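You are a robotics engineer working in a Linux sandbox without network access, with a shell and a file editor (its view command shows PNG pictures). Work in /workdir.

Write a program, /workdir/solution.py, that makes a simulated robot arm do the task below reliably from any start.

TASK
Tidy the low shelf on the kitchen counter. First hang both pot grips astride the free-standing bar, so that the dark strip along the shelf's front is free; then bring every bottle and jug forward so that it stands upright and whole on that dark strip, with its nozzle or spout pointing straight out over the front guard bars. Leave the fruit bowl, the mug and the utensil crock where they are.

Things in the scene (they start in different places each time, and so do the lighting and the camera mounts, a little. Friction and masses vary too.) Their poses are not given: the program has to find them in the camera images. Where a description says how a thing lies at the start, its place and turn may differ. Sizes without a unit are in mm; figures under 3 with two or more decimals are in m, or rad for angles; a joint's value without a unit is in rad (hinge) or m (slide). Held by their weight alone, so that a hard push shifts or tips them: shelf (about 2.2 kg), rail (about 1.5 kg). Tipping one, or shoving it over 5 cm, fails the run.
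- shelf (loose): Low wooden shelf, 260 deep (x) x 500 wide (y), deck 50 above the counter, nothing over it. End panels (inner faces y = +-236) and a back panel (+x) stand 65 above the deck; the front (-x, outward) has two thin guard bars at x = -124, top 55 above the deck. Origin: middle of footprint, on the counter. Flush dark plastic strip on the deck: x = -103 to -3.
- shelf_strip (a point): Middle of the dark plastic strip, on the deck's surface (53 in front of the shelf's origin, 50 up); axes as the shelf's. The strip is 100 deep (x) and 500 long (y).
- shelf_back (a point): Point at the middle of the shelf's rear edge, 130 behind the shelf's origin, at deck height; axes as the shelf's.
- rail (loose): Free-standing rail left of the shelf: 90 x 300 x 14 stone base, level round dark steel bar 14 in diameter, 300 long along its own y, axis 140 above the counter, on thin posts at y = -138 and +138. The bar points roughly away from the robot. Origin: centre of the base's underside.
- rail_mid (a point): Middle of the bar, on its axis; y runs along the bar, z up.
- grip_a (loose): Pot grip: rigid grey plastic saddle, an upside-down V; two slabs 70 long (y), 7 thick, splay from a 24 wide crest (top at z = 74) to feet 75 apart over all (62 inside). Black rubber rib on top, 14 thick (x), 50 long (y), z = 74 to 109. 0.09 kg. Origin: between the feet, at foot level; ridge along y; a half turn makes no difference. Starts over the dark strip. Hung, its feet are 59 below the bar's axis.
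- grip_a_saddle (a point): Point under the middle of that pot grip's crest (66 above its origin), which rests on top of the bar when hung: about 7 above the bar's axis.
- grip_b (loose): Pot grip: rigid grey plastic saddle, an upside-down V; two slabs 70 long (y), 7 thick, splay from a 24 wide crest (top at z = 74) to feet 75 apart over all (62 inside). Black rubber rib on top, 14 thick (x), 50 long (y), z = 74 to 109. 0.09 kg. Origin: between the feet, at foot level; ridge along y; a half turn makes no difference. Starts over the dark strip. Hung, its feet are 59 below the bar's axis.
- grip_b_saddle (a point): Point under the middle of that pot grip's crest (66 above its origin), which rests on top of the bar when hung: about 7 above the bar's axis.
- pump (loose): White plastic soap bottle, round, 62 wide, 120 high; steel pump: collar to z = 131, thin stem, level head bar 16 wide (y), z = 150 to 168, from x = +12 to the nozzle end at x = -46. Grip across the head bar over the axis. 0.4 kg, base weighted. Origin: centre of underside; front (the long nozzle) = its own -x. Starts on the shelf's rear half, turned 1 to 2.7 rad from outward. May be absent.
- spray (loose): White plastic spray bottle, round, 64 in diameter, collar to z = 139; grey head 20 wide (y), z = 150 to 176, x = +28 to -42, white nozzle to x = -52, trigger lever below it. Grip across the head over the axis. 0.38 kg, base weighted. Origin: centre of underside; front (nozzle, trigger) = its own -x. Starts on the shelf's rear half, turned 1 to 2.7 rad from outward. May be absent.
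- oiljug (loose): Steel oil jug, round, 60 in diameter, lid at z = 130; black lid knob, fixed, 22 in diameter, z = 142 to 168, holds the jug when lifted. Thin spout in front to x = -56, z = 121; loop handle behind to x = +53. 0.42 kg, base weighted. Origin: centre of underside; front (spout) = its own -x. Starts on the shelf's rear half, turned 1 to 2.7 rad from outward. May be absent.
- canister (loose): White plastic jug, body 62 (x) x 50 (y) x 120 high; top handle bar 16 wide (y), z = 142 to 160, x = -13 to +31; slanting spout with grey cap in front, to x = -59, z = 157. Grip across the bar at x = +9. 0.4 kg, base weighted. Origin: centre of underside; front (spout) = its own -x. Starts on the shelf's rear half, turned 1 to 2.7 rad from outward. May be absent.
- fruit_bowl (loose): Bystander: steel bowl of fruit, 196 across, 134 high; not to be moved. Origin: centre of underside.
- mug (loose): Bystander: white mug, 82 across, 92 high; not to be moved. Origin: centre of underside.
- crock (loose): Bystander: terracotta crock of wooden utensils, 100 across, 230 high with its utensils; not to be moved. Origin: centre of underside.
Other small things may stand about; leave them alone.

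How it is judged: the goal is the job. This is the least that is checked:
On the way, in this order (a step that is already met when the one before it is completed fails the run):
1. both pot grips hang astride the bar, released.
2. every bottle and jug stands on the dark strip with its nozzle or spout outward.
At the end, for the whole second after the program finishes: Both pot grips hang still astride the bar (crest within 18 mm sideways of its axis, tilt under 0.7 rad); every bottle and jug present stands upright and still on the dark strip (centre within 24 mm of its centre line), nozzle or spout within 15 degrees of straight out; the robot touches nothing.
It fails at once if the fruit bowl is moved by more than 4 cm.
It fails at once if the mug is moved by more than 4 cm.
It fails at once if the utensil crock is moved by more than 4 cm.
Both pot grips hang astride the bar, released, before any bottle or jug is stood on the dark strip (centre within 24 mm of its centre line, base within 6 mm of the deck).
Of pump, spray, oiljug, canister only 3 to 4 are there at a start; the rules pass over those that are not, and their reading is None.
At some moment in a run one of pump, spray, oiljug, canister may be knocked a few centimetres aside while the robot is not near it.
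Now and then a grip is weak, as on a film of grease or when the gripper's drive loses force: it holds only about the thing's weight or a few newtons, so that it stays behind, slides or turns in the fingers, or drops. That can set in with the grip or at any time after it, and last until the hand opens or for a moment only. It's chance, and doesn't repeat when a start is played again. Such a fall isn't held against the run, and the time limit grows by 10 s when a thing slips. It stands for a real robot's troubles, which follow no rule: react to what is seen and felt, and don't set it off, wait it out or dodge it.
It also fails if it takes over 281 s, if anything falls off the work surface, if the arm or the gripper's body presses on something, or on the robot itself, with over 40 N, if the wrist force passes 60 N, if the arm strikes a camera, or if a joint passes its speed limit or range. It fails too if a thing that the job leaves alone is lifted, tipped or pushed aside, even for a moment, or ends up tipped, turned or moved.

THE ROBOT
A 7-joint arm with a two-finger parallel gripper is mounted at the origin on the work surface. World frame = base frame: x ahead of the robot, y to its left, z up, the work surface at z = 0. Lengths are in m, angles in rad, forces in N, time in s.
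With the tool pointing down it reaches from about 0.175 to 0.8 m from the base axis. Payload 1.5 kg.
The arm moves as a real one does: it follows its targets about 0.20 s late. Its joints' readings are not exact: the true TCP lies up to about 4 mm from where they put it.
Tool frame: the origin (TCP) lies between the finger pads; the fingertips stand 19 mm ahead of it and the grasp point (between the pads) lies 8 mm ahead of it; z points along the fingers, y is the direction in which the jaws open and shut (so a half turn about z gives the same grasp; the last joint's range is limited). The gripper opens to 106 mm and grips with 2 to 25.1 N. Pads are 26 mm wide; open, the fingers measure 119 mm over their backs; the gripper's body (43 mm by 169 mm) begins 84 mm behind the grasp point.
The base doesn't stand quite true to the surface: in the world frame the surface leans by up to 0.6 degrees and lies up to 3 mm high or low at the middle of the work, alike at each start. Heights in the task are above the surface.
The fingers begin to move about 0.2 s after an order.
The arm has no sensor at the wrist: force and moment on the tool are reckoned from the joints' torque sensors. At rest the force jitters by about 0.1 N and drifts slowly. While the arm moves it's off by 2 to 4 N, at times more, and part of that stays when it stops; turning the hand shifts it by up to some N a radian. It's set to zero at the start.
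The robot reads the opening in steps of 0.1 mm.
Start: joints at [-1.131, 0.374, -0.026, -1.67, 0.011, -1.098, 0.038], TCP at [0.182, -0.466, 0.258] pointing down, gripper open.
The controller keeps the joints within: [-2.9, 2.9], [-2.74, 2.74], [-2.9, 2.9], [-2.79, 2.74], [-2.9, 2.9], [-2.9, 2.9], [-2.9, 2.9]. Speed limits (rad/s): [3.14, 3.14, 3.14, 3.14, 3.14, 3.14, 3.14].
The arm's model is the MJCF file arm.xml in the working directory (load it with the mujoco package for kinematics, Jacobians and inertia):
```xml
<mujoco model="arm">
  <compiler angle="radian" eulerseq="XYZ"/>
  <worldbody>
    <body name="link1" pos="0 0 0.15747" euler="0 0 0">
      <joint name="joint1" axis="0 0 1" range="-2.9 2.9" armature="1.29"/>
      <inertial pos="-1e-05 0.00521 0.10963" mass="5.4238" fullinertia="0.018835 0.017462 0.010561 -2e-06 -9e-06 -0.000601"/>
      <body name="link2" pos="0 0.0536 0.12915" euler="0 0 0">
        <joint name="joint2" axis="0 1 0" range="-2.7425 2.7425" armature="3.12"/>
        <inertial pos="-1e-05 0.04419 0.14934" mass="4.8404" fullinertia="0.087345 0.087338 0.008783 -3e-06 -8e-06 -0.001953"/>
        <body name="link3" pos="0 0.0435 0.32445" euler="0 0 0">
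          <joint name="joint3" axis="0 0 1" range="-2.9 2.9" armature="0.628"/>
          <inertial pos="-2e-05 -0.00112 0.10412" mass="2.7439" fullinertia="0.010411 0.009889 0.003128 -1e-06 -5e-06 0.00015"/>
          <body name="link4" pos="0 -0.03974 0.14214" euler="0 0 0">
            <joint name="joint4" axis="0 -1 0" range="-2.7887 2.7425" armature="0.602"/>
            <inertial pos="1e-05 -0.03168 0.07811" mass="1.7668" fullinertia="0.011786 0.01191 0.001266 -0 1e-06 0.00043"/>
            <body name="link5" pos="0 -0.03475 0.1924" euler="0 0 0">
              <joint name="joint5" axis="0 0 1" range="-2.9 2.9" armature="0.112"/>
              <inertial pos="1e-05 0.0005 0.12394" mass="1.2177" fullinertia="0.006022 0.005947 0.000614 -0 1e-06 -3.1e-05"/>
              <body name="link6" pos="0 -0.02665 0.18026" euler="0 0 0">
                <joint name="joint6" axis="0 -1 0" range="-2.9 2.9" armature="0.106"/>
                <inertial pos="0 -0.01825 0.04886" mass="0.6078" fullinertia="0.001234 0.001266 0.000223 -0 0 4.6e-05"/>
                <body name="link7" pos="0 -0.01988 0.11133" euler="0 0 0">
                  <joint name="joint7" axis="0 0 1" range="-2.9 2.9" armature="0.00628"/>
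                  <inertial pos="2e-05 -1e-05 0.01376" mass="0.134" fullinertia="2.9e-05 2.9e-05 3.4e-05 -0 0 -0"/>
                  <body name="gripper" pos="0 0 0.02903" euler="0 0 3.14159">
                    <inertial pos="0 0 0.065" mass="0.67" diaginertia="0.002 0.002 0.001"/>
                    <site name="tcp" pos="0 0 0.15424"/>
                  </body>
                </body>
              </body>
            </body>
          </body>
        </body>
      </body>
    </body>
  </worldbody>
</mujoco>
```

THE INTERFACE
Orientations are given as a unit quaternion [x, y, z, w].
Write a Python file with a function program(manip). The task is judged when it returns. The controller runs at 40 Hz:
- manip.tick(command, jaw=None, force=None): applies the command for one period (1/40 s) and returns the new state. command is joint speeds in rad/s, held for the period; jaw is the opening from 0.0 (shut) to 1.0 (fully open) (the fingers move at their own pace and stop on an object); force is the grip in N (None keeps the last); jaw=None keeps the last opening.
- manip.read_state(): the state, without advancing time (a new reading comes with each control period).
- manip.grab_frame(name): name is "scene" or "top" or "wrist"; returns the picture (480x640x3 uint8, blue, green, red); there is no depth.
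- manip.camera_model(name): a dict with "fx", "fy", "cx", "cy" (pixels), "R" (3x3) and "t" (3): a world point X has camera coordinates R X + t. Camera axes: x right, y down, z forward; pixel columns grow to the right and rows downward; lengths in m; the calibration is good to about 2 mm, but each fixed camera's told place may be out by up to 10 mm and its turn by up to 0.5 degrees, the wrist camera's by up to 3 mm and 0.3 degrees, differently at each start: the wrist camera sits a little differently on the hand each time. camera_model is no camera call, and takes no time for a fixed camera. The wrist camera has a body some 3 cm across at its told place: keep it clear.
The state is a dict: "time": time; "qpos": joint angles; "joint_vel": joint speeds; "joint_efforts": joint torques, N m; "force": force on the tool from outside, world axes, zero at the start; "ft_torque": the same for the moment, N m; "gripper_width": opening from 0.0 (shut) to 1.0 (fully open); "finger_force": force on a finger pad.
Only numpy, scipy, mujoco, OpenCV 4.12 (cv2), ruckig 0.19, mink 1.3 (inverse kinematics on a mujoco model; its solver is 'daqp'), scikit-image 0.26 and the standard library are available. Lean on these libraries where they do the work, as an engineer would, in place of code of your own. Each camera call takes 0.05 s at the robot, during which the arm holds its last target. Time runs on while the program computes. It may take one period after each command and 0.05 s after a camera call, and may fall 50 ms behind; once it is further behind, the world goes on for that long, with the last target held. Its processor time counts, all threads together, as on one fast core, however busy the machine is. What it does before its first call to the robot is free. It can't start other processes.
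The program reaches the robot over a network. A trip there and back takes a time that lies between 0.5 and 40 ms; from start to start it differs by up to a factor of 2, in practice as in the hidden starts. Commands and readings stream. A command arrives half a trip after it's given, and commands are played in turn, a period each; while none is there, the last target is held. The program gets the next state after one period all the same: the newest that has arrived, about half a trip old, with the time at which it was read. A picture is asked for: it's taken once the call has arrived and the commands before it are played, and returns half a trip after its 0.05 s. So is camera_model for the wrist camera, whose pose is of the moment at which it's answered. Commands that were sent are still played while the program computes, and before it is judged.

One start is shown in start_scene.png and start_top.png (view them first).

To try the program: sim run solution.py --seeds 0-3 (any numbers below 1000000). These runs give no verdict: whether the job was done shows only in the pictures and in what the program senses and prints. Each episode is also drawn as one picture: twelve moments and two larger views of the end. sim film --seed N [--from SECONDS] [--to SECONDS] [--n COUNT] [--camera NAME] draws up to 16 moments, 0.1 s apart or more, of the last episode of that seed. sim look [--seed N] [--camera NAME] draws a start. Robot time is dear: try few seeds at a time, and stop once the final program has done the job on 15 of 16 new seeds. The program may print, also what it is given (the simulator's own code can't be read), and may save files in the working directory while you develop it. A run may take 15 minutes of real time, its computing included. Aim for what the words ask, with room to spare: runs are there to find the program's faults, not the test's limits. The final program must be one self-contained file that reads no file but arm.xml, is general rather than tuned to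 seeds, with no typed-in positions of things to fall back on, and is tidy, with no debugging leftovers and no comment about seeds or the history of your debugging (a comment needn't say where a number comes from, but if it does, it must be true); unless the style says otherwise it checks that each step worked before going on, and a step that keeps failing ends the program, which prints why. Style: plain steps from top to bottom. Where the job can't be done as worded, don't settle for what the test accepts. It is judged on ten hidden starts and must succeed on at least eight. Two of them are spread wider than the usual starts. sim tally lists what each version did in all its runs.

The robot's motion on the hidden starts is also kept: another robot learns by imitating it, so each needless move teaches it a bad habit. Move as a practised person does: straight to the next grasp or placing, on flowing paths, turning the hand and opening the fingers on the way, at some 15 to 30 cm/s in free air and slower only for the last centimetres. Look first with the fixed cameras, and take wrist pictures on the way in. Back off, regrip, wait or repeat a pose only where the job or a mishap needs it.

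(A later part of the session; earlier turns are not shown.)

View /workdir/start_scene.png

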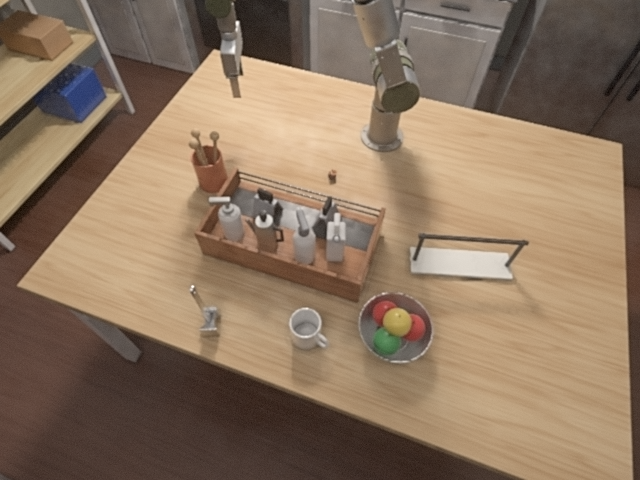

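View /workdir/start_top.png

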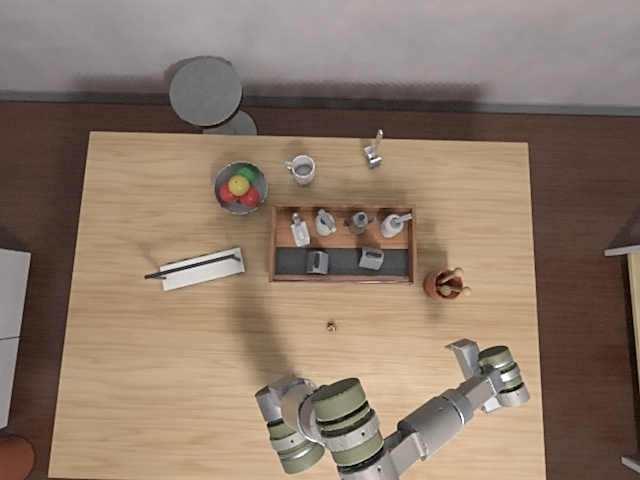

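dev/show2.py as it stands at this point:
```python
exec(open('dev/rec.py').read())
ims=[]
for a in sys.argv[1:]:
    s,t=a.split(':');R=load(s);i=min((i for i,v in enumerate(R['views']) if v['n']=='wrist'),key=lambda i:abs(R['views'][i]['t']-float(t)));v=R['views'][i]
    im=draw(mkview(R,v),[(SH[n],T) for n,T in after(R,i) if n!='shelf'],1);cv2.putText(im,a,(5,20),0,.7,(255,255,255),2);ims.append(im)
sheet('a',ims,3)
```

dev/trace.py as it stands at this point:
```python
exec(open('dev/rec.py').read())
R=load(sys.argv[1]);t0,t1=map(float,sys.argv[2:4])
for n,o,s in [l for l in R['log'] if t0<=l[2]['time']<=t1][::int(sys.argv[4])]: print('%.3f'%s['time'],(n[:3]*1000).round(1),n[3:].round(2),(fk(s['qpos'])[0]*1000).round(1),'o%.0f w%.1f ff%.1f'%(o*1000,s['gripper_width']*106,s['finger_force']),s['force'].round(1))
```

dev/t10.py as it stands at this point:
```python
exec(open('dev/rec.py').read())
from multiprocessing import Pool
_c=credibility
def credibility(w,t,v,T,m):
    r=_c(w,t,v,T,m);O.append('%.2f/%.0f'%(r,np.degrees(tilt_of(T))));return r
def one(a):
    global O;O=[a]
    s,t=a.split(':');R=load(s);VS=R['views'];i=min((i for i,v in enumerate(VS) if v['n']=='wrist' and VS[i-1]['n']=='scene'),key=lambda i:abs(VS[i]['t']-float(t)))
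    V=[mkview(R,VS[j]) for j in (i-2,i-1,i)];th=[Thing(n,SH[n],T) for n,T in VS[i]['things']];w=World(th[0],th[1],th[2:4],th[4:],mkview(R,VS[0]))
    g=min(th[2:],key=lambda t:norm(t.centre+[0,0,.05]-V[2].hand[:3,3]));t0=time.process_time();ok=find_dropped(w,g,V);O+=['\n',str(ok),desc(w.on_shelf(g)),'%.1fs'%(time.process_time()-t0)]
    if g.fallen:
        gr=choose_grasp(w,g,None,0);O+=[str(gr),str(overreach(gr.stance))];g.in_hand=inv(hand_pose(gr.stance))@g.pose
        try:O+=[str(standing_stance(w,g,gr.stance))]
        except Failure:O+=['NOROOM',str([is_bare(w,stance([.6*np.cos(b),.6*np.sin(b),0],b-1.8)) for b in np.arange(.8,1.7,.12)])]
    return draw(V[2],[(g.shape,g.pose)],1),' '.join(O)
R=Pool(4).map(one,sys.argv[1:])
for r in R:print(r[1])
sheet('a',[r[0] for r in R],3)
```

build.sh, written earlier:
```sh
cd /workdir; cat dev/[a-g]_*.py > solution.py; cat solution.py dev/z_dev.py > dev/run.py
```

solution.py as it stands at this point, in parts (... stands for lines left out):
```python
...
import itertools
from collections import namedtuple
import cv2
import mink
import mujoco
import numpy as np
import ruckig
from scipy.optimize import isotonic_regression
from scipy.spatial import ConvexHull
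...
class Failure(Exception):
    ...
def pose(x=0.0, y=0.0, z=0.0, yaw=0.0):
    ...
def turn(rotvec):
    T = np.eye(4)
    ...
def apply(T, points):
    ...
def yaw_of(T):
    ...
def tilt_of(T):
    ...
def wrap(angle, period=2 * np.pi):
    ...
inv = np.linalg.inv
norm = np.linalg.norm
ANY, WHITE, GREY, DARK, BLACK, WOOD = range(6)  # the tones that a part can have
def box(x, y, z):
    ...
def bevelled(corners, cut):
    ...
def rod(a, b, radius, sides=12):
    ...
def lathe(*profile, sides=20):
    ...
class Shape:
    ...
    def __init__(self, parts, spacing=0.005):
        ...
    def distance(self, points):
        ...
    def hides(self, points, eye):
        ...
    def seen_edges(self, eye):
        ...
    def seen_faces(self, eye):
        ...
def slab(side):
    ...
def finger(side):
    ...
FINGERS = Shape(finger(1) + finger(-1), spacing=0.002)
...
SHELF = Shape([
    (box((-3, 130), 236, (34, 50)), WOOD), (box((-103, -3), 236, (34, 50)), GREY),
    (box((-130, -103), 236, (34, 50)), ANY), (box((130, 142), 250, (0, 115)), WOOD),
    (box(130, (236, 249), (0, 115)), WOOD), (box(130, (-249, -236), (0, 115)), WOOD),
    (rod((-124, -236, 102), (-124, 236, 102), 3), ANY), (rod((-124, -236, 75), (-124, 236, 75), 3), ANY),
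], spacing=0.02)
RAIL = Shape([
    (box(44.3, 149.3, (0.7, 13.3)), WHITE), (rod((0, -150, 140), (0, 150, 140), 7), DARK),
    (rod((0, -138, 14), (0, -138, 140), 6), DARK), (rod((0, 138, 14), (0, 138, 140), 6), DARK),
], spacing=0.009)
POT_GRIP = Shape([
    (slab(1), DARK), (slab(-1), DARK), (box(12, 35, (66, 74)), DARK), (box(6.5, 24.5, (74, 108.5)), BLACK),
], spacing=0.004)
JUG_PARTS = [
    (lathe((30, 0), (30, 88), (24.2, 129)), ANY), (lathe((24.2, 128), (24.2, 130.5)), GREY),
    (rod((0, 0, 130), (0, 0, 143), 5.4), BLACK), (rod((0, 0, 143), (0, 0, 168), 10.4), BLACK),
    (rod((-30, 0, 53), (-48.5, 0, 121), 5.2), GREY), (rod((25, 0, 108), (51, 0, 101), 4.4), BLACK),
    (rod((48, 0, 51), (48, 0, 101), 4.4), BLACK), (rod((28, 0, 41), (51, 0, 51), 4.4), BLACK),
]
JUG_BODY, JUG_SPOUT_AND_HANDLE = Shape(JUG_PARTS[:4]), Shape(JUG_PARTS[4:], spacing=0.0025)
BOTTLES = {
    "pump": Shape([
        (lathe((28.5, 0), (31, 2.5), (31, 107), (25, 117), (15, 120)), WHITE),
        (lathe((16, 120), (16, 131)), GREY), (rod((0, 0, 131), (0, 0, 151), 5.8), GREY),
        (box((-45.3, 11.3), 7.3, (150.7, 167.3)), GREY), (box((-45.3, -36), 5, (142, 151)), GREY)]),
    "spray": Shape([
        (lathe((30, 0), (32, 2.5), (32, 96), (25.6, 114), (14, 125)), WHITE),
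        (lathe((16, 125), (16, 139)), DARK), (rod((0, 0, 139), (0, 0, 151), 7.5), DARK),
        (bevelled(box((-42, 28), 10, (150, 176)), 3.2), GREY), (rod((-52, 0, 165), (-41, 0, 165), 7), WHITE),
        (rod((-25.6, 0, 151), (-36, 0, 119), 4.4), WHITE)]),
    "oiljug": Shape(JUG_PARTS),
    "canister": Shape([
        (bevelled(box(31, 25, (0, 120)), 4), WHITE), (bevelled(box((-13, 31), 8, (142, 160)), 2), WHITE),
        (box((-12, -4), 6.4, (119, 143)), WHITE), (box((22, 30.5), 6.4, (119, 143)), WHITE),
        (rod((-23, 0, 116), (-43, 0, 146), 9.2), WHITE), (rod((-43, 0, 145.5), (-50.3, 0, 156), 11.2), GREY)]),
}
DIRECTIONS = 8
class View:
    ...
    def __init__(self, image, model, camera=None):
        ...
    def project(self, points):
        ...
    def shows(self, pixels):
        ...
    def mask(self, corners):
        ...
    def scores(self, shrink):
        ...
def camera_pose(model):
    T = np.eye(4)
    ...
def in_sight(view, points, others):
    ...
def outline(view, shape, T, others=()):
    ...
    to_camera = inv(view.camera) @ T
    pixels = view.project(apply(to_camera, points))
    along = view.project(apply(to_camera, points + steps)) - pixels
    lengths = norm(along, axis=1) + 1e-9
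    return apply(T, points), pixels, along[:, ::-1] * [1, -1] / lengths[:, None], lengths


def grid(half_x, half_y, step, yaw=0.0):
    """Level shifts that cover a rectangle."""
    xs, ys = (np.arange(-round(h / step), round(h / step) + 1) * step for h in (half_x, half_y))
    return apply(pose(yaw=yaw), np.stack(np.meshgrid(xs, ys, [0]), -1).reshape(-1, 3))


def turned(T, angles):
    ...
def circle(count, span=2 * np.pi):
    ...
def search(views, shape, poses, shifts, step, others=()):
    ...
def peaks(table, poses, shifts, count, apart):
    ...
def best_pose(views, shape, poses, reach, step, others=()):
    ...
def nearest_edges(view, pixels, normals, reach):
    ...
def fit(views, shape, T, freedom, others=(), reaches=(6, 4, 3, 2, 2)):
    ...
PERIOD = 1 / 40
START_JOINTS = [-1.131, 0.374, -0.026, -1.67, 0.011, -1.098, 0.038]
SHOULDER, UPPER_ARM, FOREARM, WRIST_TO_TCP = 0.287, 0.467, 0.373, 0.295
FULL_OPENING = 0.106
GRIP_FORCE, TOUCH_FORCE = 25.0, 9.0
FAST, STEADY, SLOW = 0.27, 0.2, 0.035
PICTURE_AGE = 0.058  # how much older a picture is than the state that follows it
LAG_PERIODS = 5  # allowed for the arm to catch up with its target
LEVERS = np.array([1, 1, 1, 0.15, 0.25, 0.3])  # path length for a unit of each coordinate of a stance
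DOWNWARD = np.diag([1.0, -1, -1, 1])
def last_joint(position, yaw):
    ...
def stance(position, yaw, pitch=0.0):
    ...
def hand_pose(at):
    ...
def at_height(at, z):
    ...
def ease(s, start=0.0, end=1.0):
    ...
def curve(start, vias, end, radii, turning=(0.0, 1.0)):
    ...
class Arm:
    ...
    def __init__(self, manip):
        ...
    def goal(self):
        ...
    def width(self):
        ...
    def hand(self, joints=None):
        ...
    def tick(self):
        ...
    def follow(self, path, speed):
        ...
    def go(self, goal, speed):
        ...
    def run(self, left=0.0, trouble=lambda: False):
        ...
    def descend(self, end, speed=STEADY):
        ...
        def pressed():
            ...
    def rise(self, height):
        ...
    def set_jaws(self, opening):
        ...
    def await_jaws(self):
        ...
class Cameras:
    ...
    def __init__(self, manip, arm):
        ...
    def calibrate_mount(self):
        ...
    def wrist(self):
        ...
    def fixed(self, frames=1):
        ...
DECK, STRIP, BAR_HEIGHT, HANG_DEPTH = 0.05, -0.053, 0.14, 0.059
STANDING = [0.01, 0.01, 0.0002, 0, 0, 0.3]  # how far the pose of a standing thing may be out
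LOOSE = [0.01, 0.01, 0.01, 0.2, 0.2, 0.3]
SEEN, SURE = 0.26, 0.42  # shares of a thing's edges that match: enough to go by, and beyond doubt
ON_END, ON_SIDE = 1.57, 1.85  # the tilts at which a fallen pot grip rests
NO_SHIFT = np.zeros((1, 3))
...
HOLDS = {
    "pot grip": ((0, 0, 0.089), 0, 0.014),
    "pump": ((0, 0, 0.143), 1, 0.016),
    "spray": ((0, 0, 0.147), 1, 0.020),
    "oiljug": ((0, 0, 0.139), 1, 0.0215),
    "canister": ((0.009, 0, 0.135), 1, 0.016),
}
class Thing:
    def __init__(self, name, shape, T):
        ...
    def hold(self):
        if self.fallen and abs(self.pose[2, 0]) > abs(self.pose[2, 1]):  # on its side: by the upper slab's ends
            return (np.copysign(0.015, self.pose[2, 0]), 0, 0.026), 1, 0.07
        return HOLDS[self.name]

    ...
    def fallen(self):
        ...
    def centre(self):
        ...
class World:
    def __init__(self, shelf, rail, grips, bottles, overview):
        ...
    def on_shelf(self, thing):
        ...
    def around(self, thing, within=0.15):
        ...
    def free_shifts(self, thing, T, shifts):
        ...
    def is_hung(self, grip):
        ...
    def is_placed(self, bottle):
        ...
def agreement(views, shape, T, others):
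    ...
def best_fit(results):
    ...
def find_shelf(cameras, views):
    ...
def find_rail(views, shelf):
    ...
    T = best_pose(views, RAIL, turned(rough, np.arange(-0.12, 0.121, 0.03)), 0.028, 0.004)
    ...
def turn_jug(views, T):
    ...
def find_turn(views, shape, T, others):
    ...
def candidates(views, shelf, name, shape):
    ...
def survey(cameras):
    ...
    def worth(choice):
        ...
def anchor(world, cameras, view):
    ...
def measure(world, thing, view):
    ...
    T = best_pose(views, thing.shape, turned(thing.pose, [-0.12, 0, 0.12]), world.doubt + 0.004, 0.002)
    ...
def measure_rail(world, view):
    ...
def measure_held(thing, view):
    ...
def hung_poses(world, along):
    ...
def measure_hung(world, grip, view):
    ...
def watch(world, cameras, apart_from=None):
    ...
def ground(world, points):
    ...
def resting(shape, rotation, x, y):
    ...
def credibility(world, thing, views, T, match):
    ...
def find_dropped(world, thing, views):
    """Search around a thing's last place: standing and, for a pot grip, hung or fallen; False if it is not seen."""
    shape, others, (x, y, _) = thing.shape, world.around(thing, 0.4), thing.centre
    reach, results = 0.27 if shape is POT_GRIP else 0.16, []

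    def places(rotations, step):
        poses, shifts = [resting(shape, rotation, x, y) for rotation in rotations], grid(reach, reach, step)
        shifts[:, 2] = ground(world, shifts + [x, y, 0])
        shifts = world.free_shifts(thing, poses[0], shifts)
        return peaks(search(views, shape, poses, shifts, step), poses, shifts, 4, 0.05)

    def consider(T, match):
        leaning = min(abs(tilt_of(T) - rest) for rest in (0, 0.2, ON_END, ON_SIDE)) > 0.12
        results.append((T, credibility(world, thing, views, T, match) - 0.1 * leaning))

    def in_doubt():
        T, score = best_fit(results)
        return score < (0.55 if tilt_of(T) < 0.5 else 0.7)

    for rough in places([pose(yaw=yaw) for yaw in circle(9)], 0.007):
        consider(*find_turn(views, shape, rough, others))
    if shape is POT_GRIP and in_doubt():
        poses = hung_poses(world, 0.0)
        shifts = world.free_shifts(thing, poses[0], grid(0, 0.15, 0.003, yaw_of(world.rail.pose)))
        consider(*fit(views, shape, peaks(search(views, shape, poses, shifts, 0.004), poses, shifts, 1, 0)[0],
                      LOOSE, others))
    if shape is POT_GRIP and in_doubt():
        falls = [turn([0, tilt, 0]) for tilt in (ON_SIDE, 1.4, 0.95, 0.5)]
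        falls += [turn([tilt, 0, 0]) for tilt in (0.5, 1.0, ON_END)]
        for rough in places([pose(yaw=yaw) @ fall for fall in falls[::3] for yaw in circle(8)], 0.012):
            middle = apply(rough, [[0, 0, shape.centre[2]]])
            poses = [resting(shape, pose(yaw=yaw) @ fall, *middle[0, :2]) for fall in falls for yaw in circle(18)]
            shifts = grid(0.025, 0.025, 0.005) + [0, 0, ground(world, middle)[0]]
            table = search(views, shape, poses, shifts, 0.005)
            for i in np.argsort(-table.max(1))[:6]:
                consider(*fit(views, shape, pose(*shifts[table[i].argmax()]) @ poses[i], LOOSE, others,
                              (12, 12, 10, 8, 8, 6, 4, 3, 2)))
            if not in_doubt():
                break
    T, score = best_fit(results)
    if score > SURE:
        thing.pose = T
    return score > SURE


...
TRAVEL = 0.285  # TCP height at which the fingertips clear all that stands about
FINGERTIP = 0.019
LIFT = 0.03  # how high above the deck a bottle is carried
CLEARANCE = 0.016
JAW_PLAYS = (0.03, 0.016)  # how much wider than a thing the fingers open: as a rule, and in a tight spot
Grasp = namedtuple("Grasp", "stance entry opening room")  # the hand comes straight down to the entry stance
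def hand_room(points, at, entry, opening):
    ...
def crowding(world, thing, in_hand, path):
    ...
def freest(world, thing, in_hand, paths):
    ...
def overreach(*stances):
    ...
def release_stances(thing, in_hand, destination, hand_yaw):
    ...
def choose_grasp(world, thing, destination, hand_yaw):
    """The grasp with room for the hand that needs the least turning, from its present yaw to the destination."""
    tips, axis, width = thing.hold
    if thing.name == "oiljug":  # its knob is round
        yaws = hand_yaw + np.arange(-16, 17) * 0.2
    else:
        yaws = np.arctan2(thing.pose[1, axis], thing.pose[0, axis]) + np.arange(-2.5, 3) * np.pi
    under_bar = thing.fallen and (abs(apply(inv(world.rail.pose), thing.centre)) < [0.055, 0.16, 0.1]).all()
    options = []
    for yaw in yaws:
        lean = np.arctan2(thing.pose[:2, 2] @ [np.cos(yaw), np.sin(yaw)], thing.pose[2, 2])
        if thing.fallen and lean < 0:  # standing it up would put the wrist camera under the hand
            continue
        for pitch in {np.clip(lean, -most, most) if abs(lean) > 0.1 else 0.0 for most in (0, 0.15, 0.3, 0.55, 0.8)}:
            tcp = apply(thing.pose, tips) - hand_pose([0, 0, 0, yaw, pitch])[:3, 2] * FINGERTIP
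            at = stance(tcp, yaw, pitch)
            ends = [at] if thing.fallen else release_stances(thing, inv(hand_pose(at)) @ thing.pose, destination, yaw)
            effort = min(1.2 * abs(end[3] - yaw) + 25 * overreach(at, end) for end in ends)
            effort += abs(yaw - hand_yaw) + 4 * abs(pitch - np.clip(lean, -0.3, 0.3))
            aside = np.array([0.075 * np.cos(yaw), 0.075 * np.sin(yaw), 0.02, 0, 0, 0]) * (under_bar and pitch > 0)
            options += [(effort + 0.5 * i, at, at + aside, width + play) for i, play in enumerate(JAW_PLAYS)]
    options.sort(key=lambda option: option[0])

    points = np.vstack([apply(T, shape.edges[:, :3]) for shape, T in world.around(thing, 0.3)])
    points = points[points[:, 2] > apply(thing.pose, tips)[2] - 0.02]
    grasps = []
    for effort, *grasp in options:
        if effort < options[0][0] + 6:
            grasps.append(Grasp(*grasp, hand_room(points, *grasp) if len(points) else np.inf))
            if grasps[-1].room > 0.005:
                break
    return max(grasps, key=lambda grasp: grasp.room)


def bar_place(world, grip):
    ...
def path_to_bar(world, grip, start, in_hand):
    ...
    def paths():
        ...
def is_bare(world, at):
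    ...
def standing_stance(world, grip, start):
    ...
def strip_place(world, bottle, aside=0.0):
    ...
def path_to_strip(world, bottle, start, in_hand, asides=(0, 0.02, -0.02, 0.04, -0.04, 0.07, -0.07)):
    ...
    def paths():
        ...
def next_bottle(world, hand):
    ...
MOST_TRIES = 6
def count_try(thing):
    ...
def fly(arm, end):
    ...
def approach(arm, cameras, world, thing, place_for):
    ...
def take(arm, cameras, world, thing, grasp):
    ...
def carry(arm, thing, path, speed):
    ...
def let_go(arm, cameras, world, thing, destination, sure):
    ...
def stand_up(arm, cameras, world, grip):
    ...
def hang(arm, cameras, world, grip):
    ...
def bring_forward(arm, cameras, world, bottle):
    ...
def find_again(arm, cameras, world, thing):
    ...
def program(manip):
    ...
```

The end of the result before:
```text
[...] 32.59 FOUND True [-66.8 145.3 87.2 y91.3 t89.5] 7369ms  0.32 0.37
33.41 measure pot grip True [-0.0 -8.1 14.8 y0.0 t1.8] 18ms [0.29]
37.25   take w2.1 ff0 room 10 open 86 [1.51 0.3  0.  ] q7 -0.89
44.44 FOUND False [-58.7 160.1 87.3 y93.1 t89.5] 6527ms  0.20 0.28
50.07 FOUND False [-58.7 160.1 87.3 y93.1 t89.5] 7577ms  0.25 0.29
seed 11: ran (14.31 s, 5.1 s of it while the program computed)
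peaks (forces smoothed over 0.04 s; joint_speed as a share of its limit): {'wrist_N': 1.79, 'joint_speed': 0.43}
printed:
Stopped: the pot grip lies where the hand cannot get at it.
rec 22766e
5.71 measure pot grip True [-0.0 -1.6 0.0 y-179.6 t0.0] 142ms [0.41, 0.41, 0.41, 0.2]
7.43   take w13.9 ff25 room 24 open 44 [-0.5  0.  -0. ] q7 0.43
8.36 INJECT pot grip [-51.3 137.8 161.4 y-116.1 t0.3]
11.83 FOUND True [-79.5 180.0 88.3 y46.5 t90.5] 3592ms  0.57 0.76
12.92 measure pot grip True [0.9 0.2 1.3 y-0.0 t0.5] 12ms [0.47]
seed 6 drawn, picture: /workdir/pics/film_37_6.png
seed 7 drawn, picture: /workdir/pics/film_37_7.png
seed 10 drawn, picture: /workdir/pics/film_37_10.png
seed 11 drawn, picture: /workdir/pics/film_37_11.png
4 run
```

```bash
cd /workdir; for s in 6 7 10 11; do cp data/run$s.pkl data/runF$s.pkl; done; python dev/show2.py 6:25.5 6:33.4 6:38.5 7:26.5 7:62 10:9.5 10:20 11:9 11:12.9; python dev/trace.py 6 33.3 37.6 12
```

View /workdir/pics/a.png

View /workdir/pics/film_37_7.png

```text
33.317 [442.3 256.9 279.7] [3.59 0.   0.6 ] [446.6 258.3 287.2] o44 w44.1 ff0.0 [ 2.  -4.9  1.9]
33.733 [442.6 255.7 265.2] [3.59 0.   0.6 ] [442.3 257.  276.6] o44 w44.0 ff0.0 [ 1.5 -4.7  3.4]
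34.033 [445.3 253.8 244.4] [3.59 0.   0.6 ] [443.9 254.9 258. ] o44 w44.0 ff0.0 [ 1.8 -4.7  2.9]
34.333 [446.9 252.6 223.5] [3.59 0.   0.6 ] [446.2 253.3 237.3] o44 w44.0 ff0.0 [ 2.4 -4.5  1.8]
34.633 [447.1 252.4 202.5] [3.6 0.  0.6] [447.4 252.2 216.4] o44 w44.0 ff0.0 [ 1.8 -4.1  1.3]
34.933 [447.1 252.4 181.5] [3.6 0.  0.6] [447.7 252.1 195.5] o44 w44.0 ff0.0 [ 0.6 -4.5  0.6]
35.233 [447.1 252.4 160.5] [3.6 0.  0.6] [447.5 252.3 174.4] o44 w44.0 ff0.0 [ 1.8 -4.4  1.3]
35.533 [447.1 252.4 139.5] [3.6 0.  0.6] [447.5 252.4 153.4] o44 w44.0 ff0.0 [ 1.2 -3.9  0.8]
35.833 [447.1 252.4 118.5] [3.6 0.  0.6] [447.5 252.4 132.4] o44 w44.0 ff0.0 [ 1.6 -5.1  2. ]
36.133 [447.1 252.4  97.5] [3.6 0.  0.6] [447.5 252.4 111.4] o44 w44.0 ff0.0 [ 0.9 -3.9  1.5]
36.433 [447.1 252.4  76.5] [3.6 0.  0.6] [447.6 252.3  90.4] o44 w44.0 ff0.0 [ 1.6 -4.9  1.7]
36.733 [447.1 252.4  56.4] [3.6 0.  0.6] [447.4 252.6  69.4] o44 w44.0 ff0.0 [ 3.3 -4.6  1.5]
37.033 [447.1 252.4  49.6] [3.6 0.  0.6] [447.2 252.5  53.3] o44 w44.0 ff0.0 [ 1.9 -4.8  1.1]
37.533 [447.1 252.4  49.6] [3.6 0.  0.6] [447.4 252.5  49.9] o0 w23.0 ff25.0 [ 1.2 -5.1  1.2]
```

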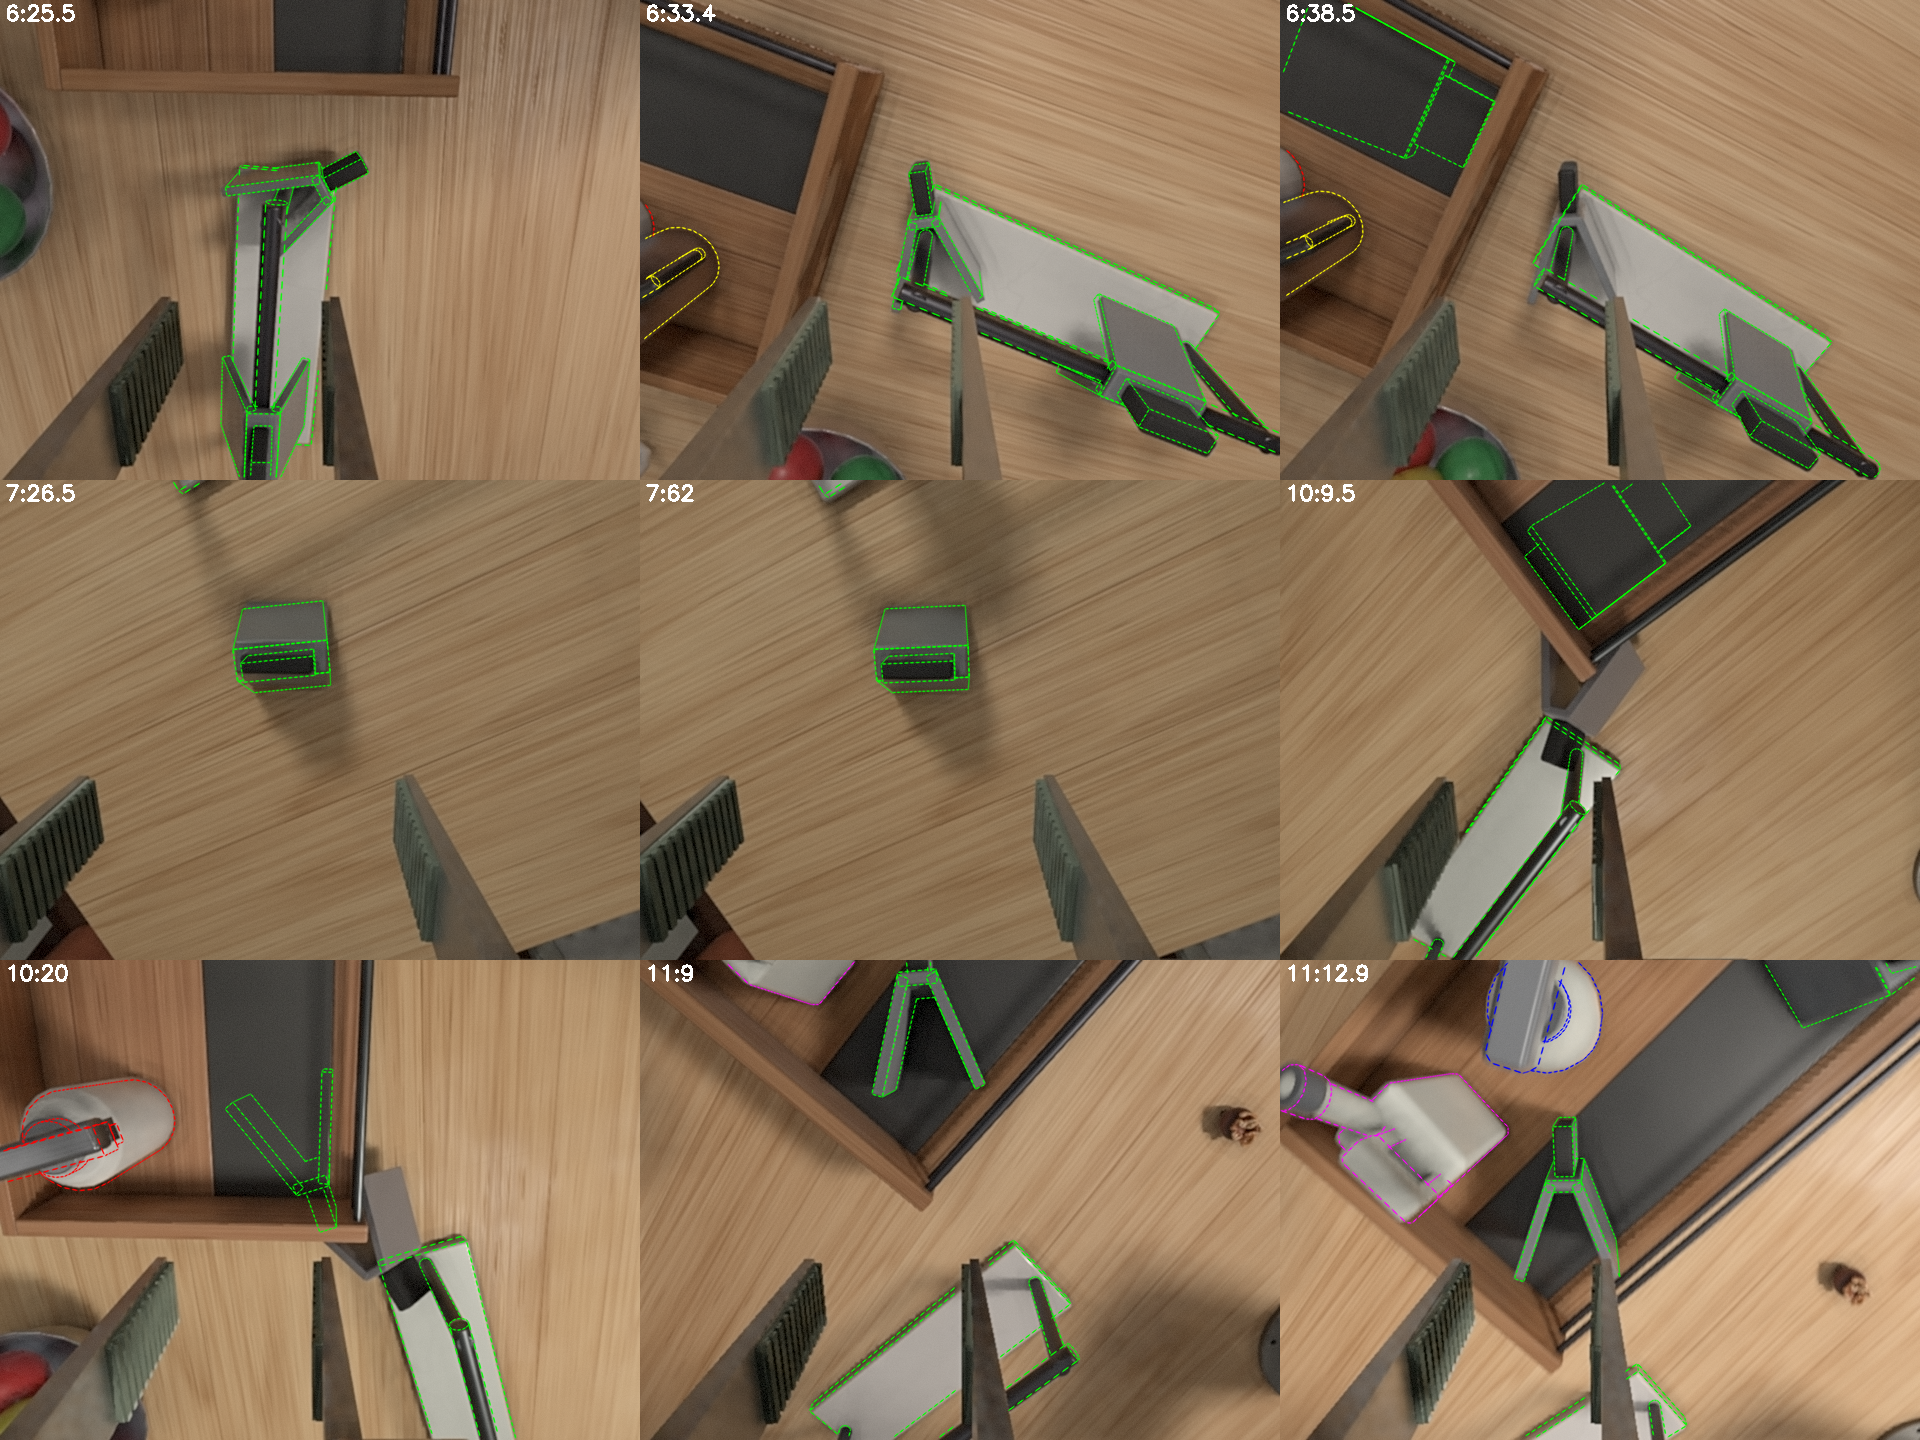

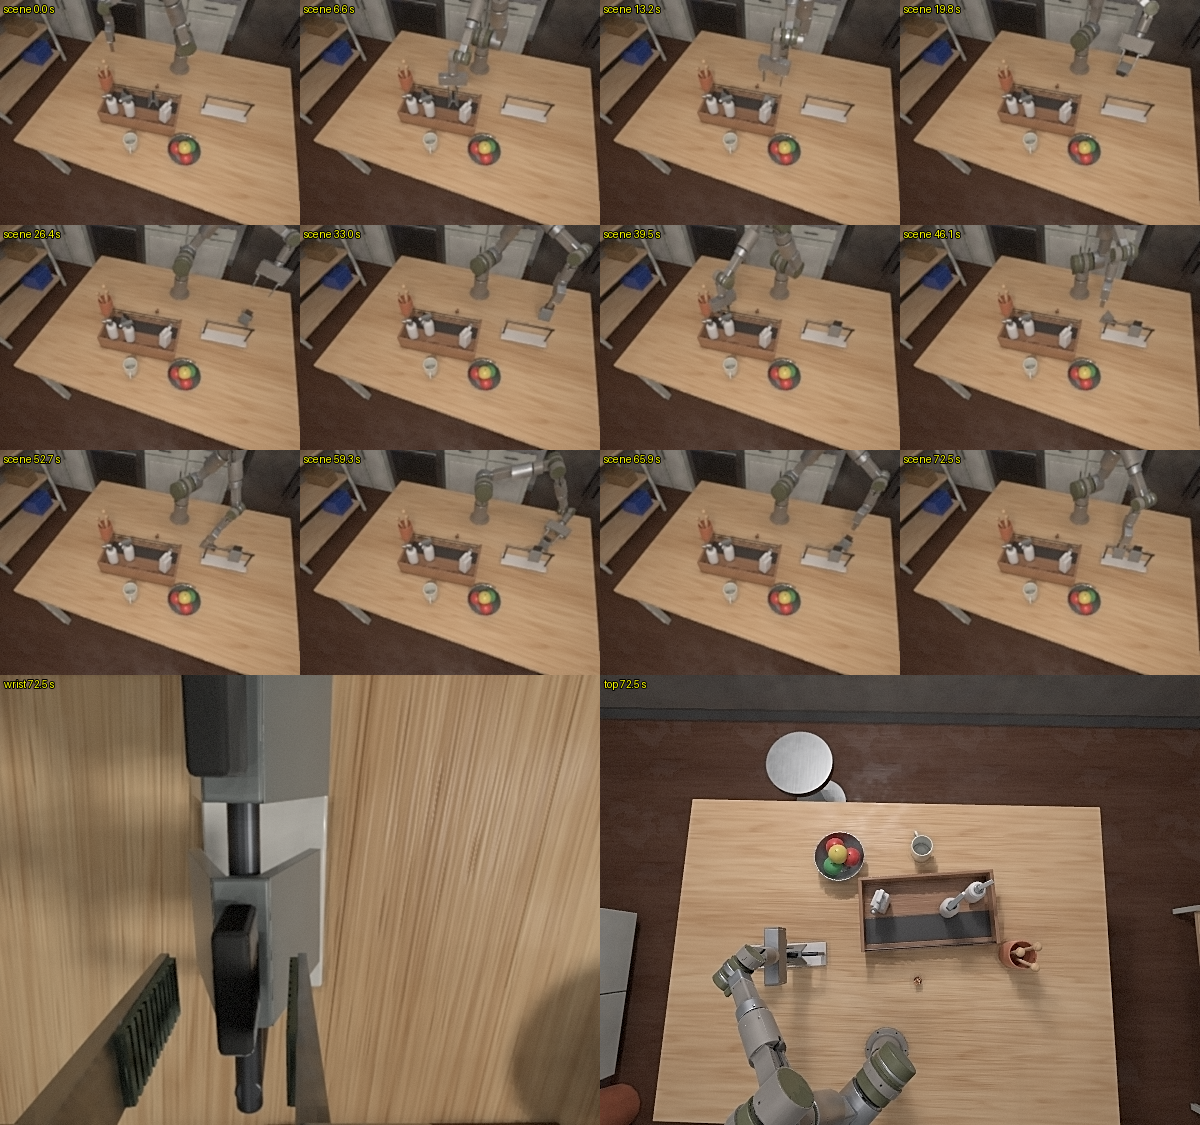

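```bash
cd /workdir; python - <<'E'
exec(open('dev/ed.py').read())
ed('c_vision','''def grid(half_x''','''def mask_outline(view, shape, T):
    """Hide a known shape's edges, so that they are not taken for those of something else."""
    points, pixels, normals, lengths = outline(view, shape, T)
    widths = 0.005 * view.focal[0] / norm(points - view.camera[:3, 3], axis=1)
    for pixel, half, width in zip(pixels, normals[:, ::-1] * [0.5, -0.5] * lengths[:, None], widths):
        cv2.polylines(view.masked, [np.int32(np.round([pixel - half, pixel + half]))], False, 1, int(width) + 1)


def grid(half_x''')
ed('e_world','''    reach, results = 0.27 if shape is POT_GRIP else 0.16, []
''','''    reach, results = 0.27 if shape is POT_GRIP else 0.16, []
    for view in views:
        mask_outline(view, SHELF, world.shelf.pose)
''','''        return HOLDS[self.name]
''','''        if self.fallen:  # on its end: by the upper half of the rib
            return (0, np.copysign(0.007, self.pose[2, 1]), 0.096), 0, 0.014
        return HOLDS[self.name]
''','poses, shifts, 4, 0.05)','poses, shifts, 5, 0.06)')
ed('f_plan','''        for pitch in {np.clip(lean, -most, most) if abs(lean) > 0.1 else 0.0 for most in (0, 0.15, 0.3, 0.55, 0.8)}:
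''','''        pitches = (-0.55, -0.3, 0, 0.15, 0.3, 0.55, 0.8) if thing.fallen else (0, lean) if abs(lean) > 0.1 else (0,)
        for pitch in pitches:
''')
E
sh dev/build.sh; python dev/t10.py E7:25 E7:9 E10:9.5 D7:9 D9:21 D9:10 D10:9.5 F6:25.5 F6:38.5 F10:9.5 F11:9 F7:9 | cut -c1-330
```

View /workdir/pics/a.png

```text
E7:25 0.21/0 0.24/0 0.21/0 0.14/0 0.08/0 0.36/5 0.21/73 0.24/86 0.15/87 0.00/103 0.14/86 0.00/120 0.27/27 0.26/25 0.31/28 0.15/17 0.19/57 0.17/81 0.21/100 0.17/87 0.21/84 0.00/111 0.24/28 0.16/105 0.20/69 0.28/32 0.28/109 0.22/107 0.22/62 0.27/26 0.16/85 0.20/76 0.16/71 0.17/20 0.17/13 0.14/56 
 False [-91.5 254.2 171.3 yaw -9.8 tilt -0.26 -0.10] 6.6s
E7:9 0.20/0 0.25/0 0.68/0 0.13/0 0.28/0 
 True [-64.1 240.9 50.0 yaw -89.6 tilt -0.00 -0.00] 1.9s
E10:9.5 0.19/0 0.25/0 0.18/0 0.08/0 0.23/0 0.30/3 0.82/110 0.56/90 0.24/81 0.77/110 0.23/95 0.00/41 
 True [-255.9 363.1 46.7 yaw 14.2 tilt 51.98 13.49] 4.2s Grasp(stance=array([ 0.379 ,  0.3006,  0.0665,  0.1529,  0.55  , -0.    ]), entry=array([0.4531, 0.312 , 0.0865, 0.1529, 0.55  , 0.    ]), opening=0.08600000000000001, room=np.float64(0.0052201284982464485)) 0.0 [ 0.1577  0.5789  0.0433 -0.1952 -1.1271 -0.    ]
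D7:9 0.24/0 0.18/0 0.11/0 0.11/0 0.27/0 0.29/10 0.85/106 0.85/106 0.00/88 0.00/88 0.42/86 0.00/87 
 True [-122.2 285.1 33.3 yaw 87.0 tilt 4.41 54.84] 3.6s Grasp(stance=array([0.3594, 0.1687, 0.059 , 1.5671, 0.3   , 0.    ]), entry=array([0.3594, 0.1687, 0.059 , 1.5671, 0.3   , 0.    ]), opening=0.1, room=np.float64(0.014780244651016728)) 0.0 [ 0.1103  0.5286  0.042  -0.435  -1.3035 -0.    ]
D9:21 0.17/0 0.13/0 0.59/0 0.16/0 0.08/0 
 True [-12.3 168.3 50.0 yaw 179.8 tilt 0.00 -0.00] 1.7s
D9:10 0.15/0 0.23/0 0.19/0 0.41/0 0.22/0 0.65/15 
 True [0.5 482.3 73.7 yaw 11.3 tilt 14.77 3.48] 2.2s
D10:9.5 0.17/0 0.19/0 0.13/0 0.12/0 0.00/0 0.23/11 0.93/106 0.56/68 0.93/106 0.56/65 0.00/47 0.56/68 
 True [-111.9 293.6 33.8 yaw 85.3 tilt 4.42 54.99] 3.0s Grasp(stance=array([0.4823, 0.2448, 0.0579, 1.388 , 0.3   , 0.    ]), entry=array([0.4823, 0.2448, 0.0579, 1.388 , 0.3   , 0.    ]), opening=0.1, room=np.float64(0.005495712091777585)) 0.0 [ 0.1578  0.5789  0.0402 -0.1953 -1.294  -0.    ]
F6:25.5 0.22/0 0.44/0 0.33/0 0.12/0 0.11/0 0.34/15 0.27/58 0.19/29 0.22/98 0.28/52 0.28/22 0.23/49 0.15/95 0.20/32 0.31/33 0.08/84 0.10/107 0.17/94 0.44/24 0.26/23 0.35/72 0.32/97 0.24/25 0.29/30 0.73/91 0.35/52 0.00/107 0.34/99 0.73/91 0.35/84 
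 True [19.6 354.3 34.8 yaw -61.5 tilt -50.52 -27.01] 6.0s Grasp(stance=array([0.435 , 0.2536, 0.0579, 3.5929, 0.    , 0.6   ]), entry=array([0.435 , 0.2536, 0.0579, 3.5929, 0.    , 0.6   ]), opening=0.044, room=np.float64(0.020289565666296146)) 0.32517414814529877 [ 0.1145  0.589   0.1064  3.4787 -1.3361  0.    ]
F6:38.5 0.11/0 0.13/0 0.16/0 0.15/0 0.10/0 0.00/6 0.16/81 0.22/104 0.11/25 0.11/55 0.13/81 0.10/47 0.27/30 0.29/26 0.24/33 0.20/66 0.00/105 0.22/95 0.08/51 0.12/85 0.12/30 0.10/58 0.12/86 0.11/84 0.15/31 0.12/94 0.14/84 0.12/27 0.17/116 0.13/87 0.46/90 0.29/66 0.30/31 0.20/21 0.27/34 0.17/79 
 True [19.5 357.6 40.7 yaw -51.3 tilt -48.14 -31.06] 7.1s Grasp(stance=array([0.4396, 0.2476, 0.064 , 3.6759, 0.    , 0.6   ]), entry=array([0.4396, 0.2476, 0.064 , 3.6759, 0.    , 0.6   ]), opening=0.044, room=np.float64(0.018887991781977725)) 0.4230006427678763 [ 0.1172  0.5884  0.1059  3.4742 -1.3173  0.    ]
F10:9.5 0.26/0 0.18/0 0.22/0 0.11/0 0.26/0 0.30/17 0.26/19 0.00/115 0.21/108 0.17/25 0.00/94 0.19/100 0.00/61 0.00/34 0.00/92 0.00/23 0.00/54 0.00/28 0.29/102 0.14/107 0.15/93 0.27/22 0.00/102 0.00/105 0.00/114 0.16/33 0.12/100 0.18/89 0.17/19 0.00/38 0.00/97 0.17/80 0.38/90 0.00/26 0.05/55 0.16/66 
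 False [-100.7 224.6 174.7 yaw 62.4 tilt -0.17 -0.10] 6.3s
F11:9 0.41/0 0.09/0 0.27/0 0.15/0 0.27/0 0.32/29 0.91/91 0.00/93 0.00/88 0.00/98 0.00/28 0.39/92 
 True [-79.5 180.0 88.3 yaw 46.5 tilt 41.58 -39.42] 3.0s Grasp(stance=array([ 0.5477, -0.0552,  0.1084, -0.897 , -0.55  , -0.    ]), entry=array([ 0.5477, -0.0552,  0.1084, -0.897 , -0.55  ,  0.    ]), opening=0.044, room=np.float64(0.010263086987742663)) 0.0 [ 0.2227  0.4919  0.1006 -0.6544 -1.4    -0.    ]
F7:9 0.19/0 0.13/0 0.17/0 0.29/0 0.28/0 0.16/22 0.00/80 0.00/114 0.00/107 0.00/118 0.00/105 0.00/83 1.01/106 0.91/101 0.00/106 0.00/84 0.00/97 1.01/106 
 True [-99.9 177.6 87.7 yaw -13.2 tilt 53.71 -11.57] 4.2s Grasp(stance=array([ 0.4221,  0.0249,  0.1138, -0.1223,  0.15  , -0.    ]), entry=array([ 0.4221,  0.0249,  0.1138, -0.1223,  0.15  ,  0.    ]), opening=0.1, room=np.float64(0.007222789684075269)) 0.0 [ 0.1103  0.5286  0.0423 -0.4349 -1.4    -0.    ]
```

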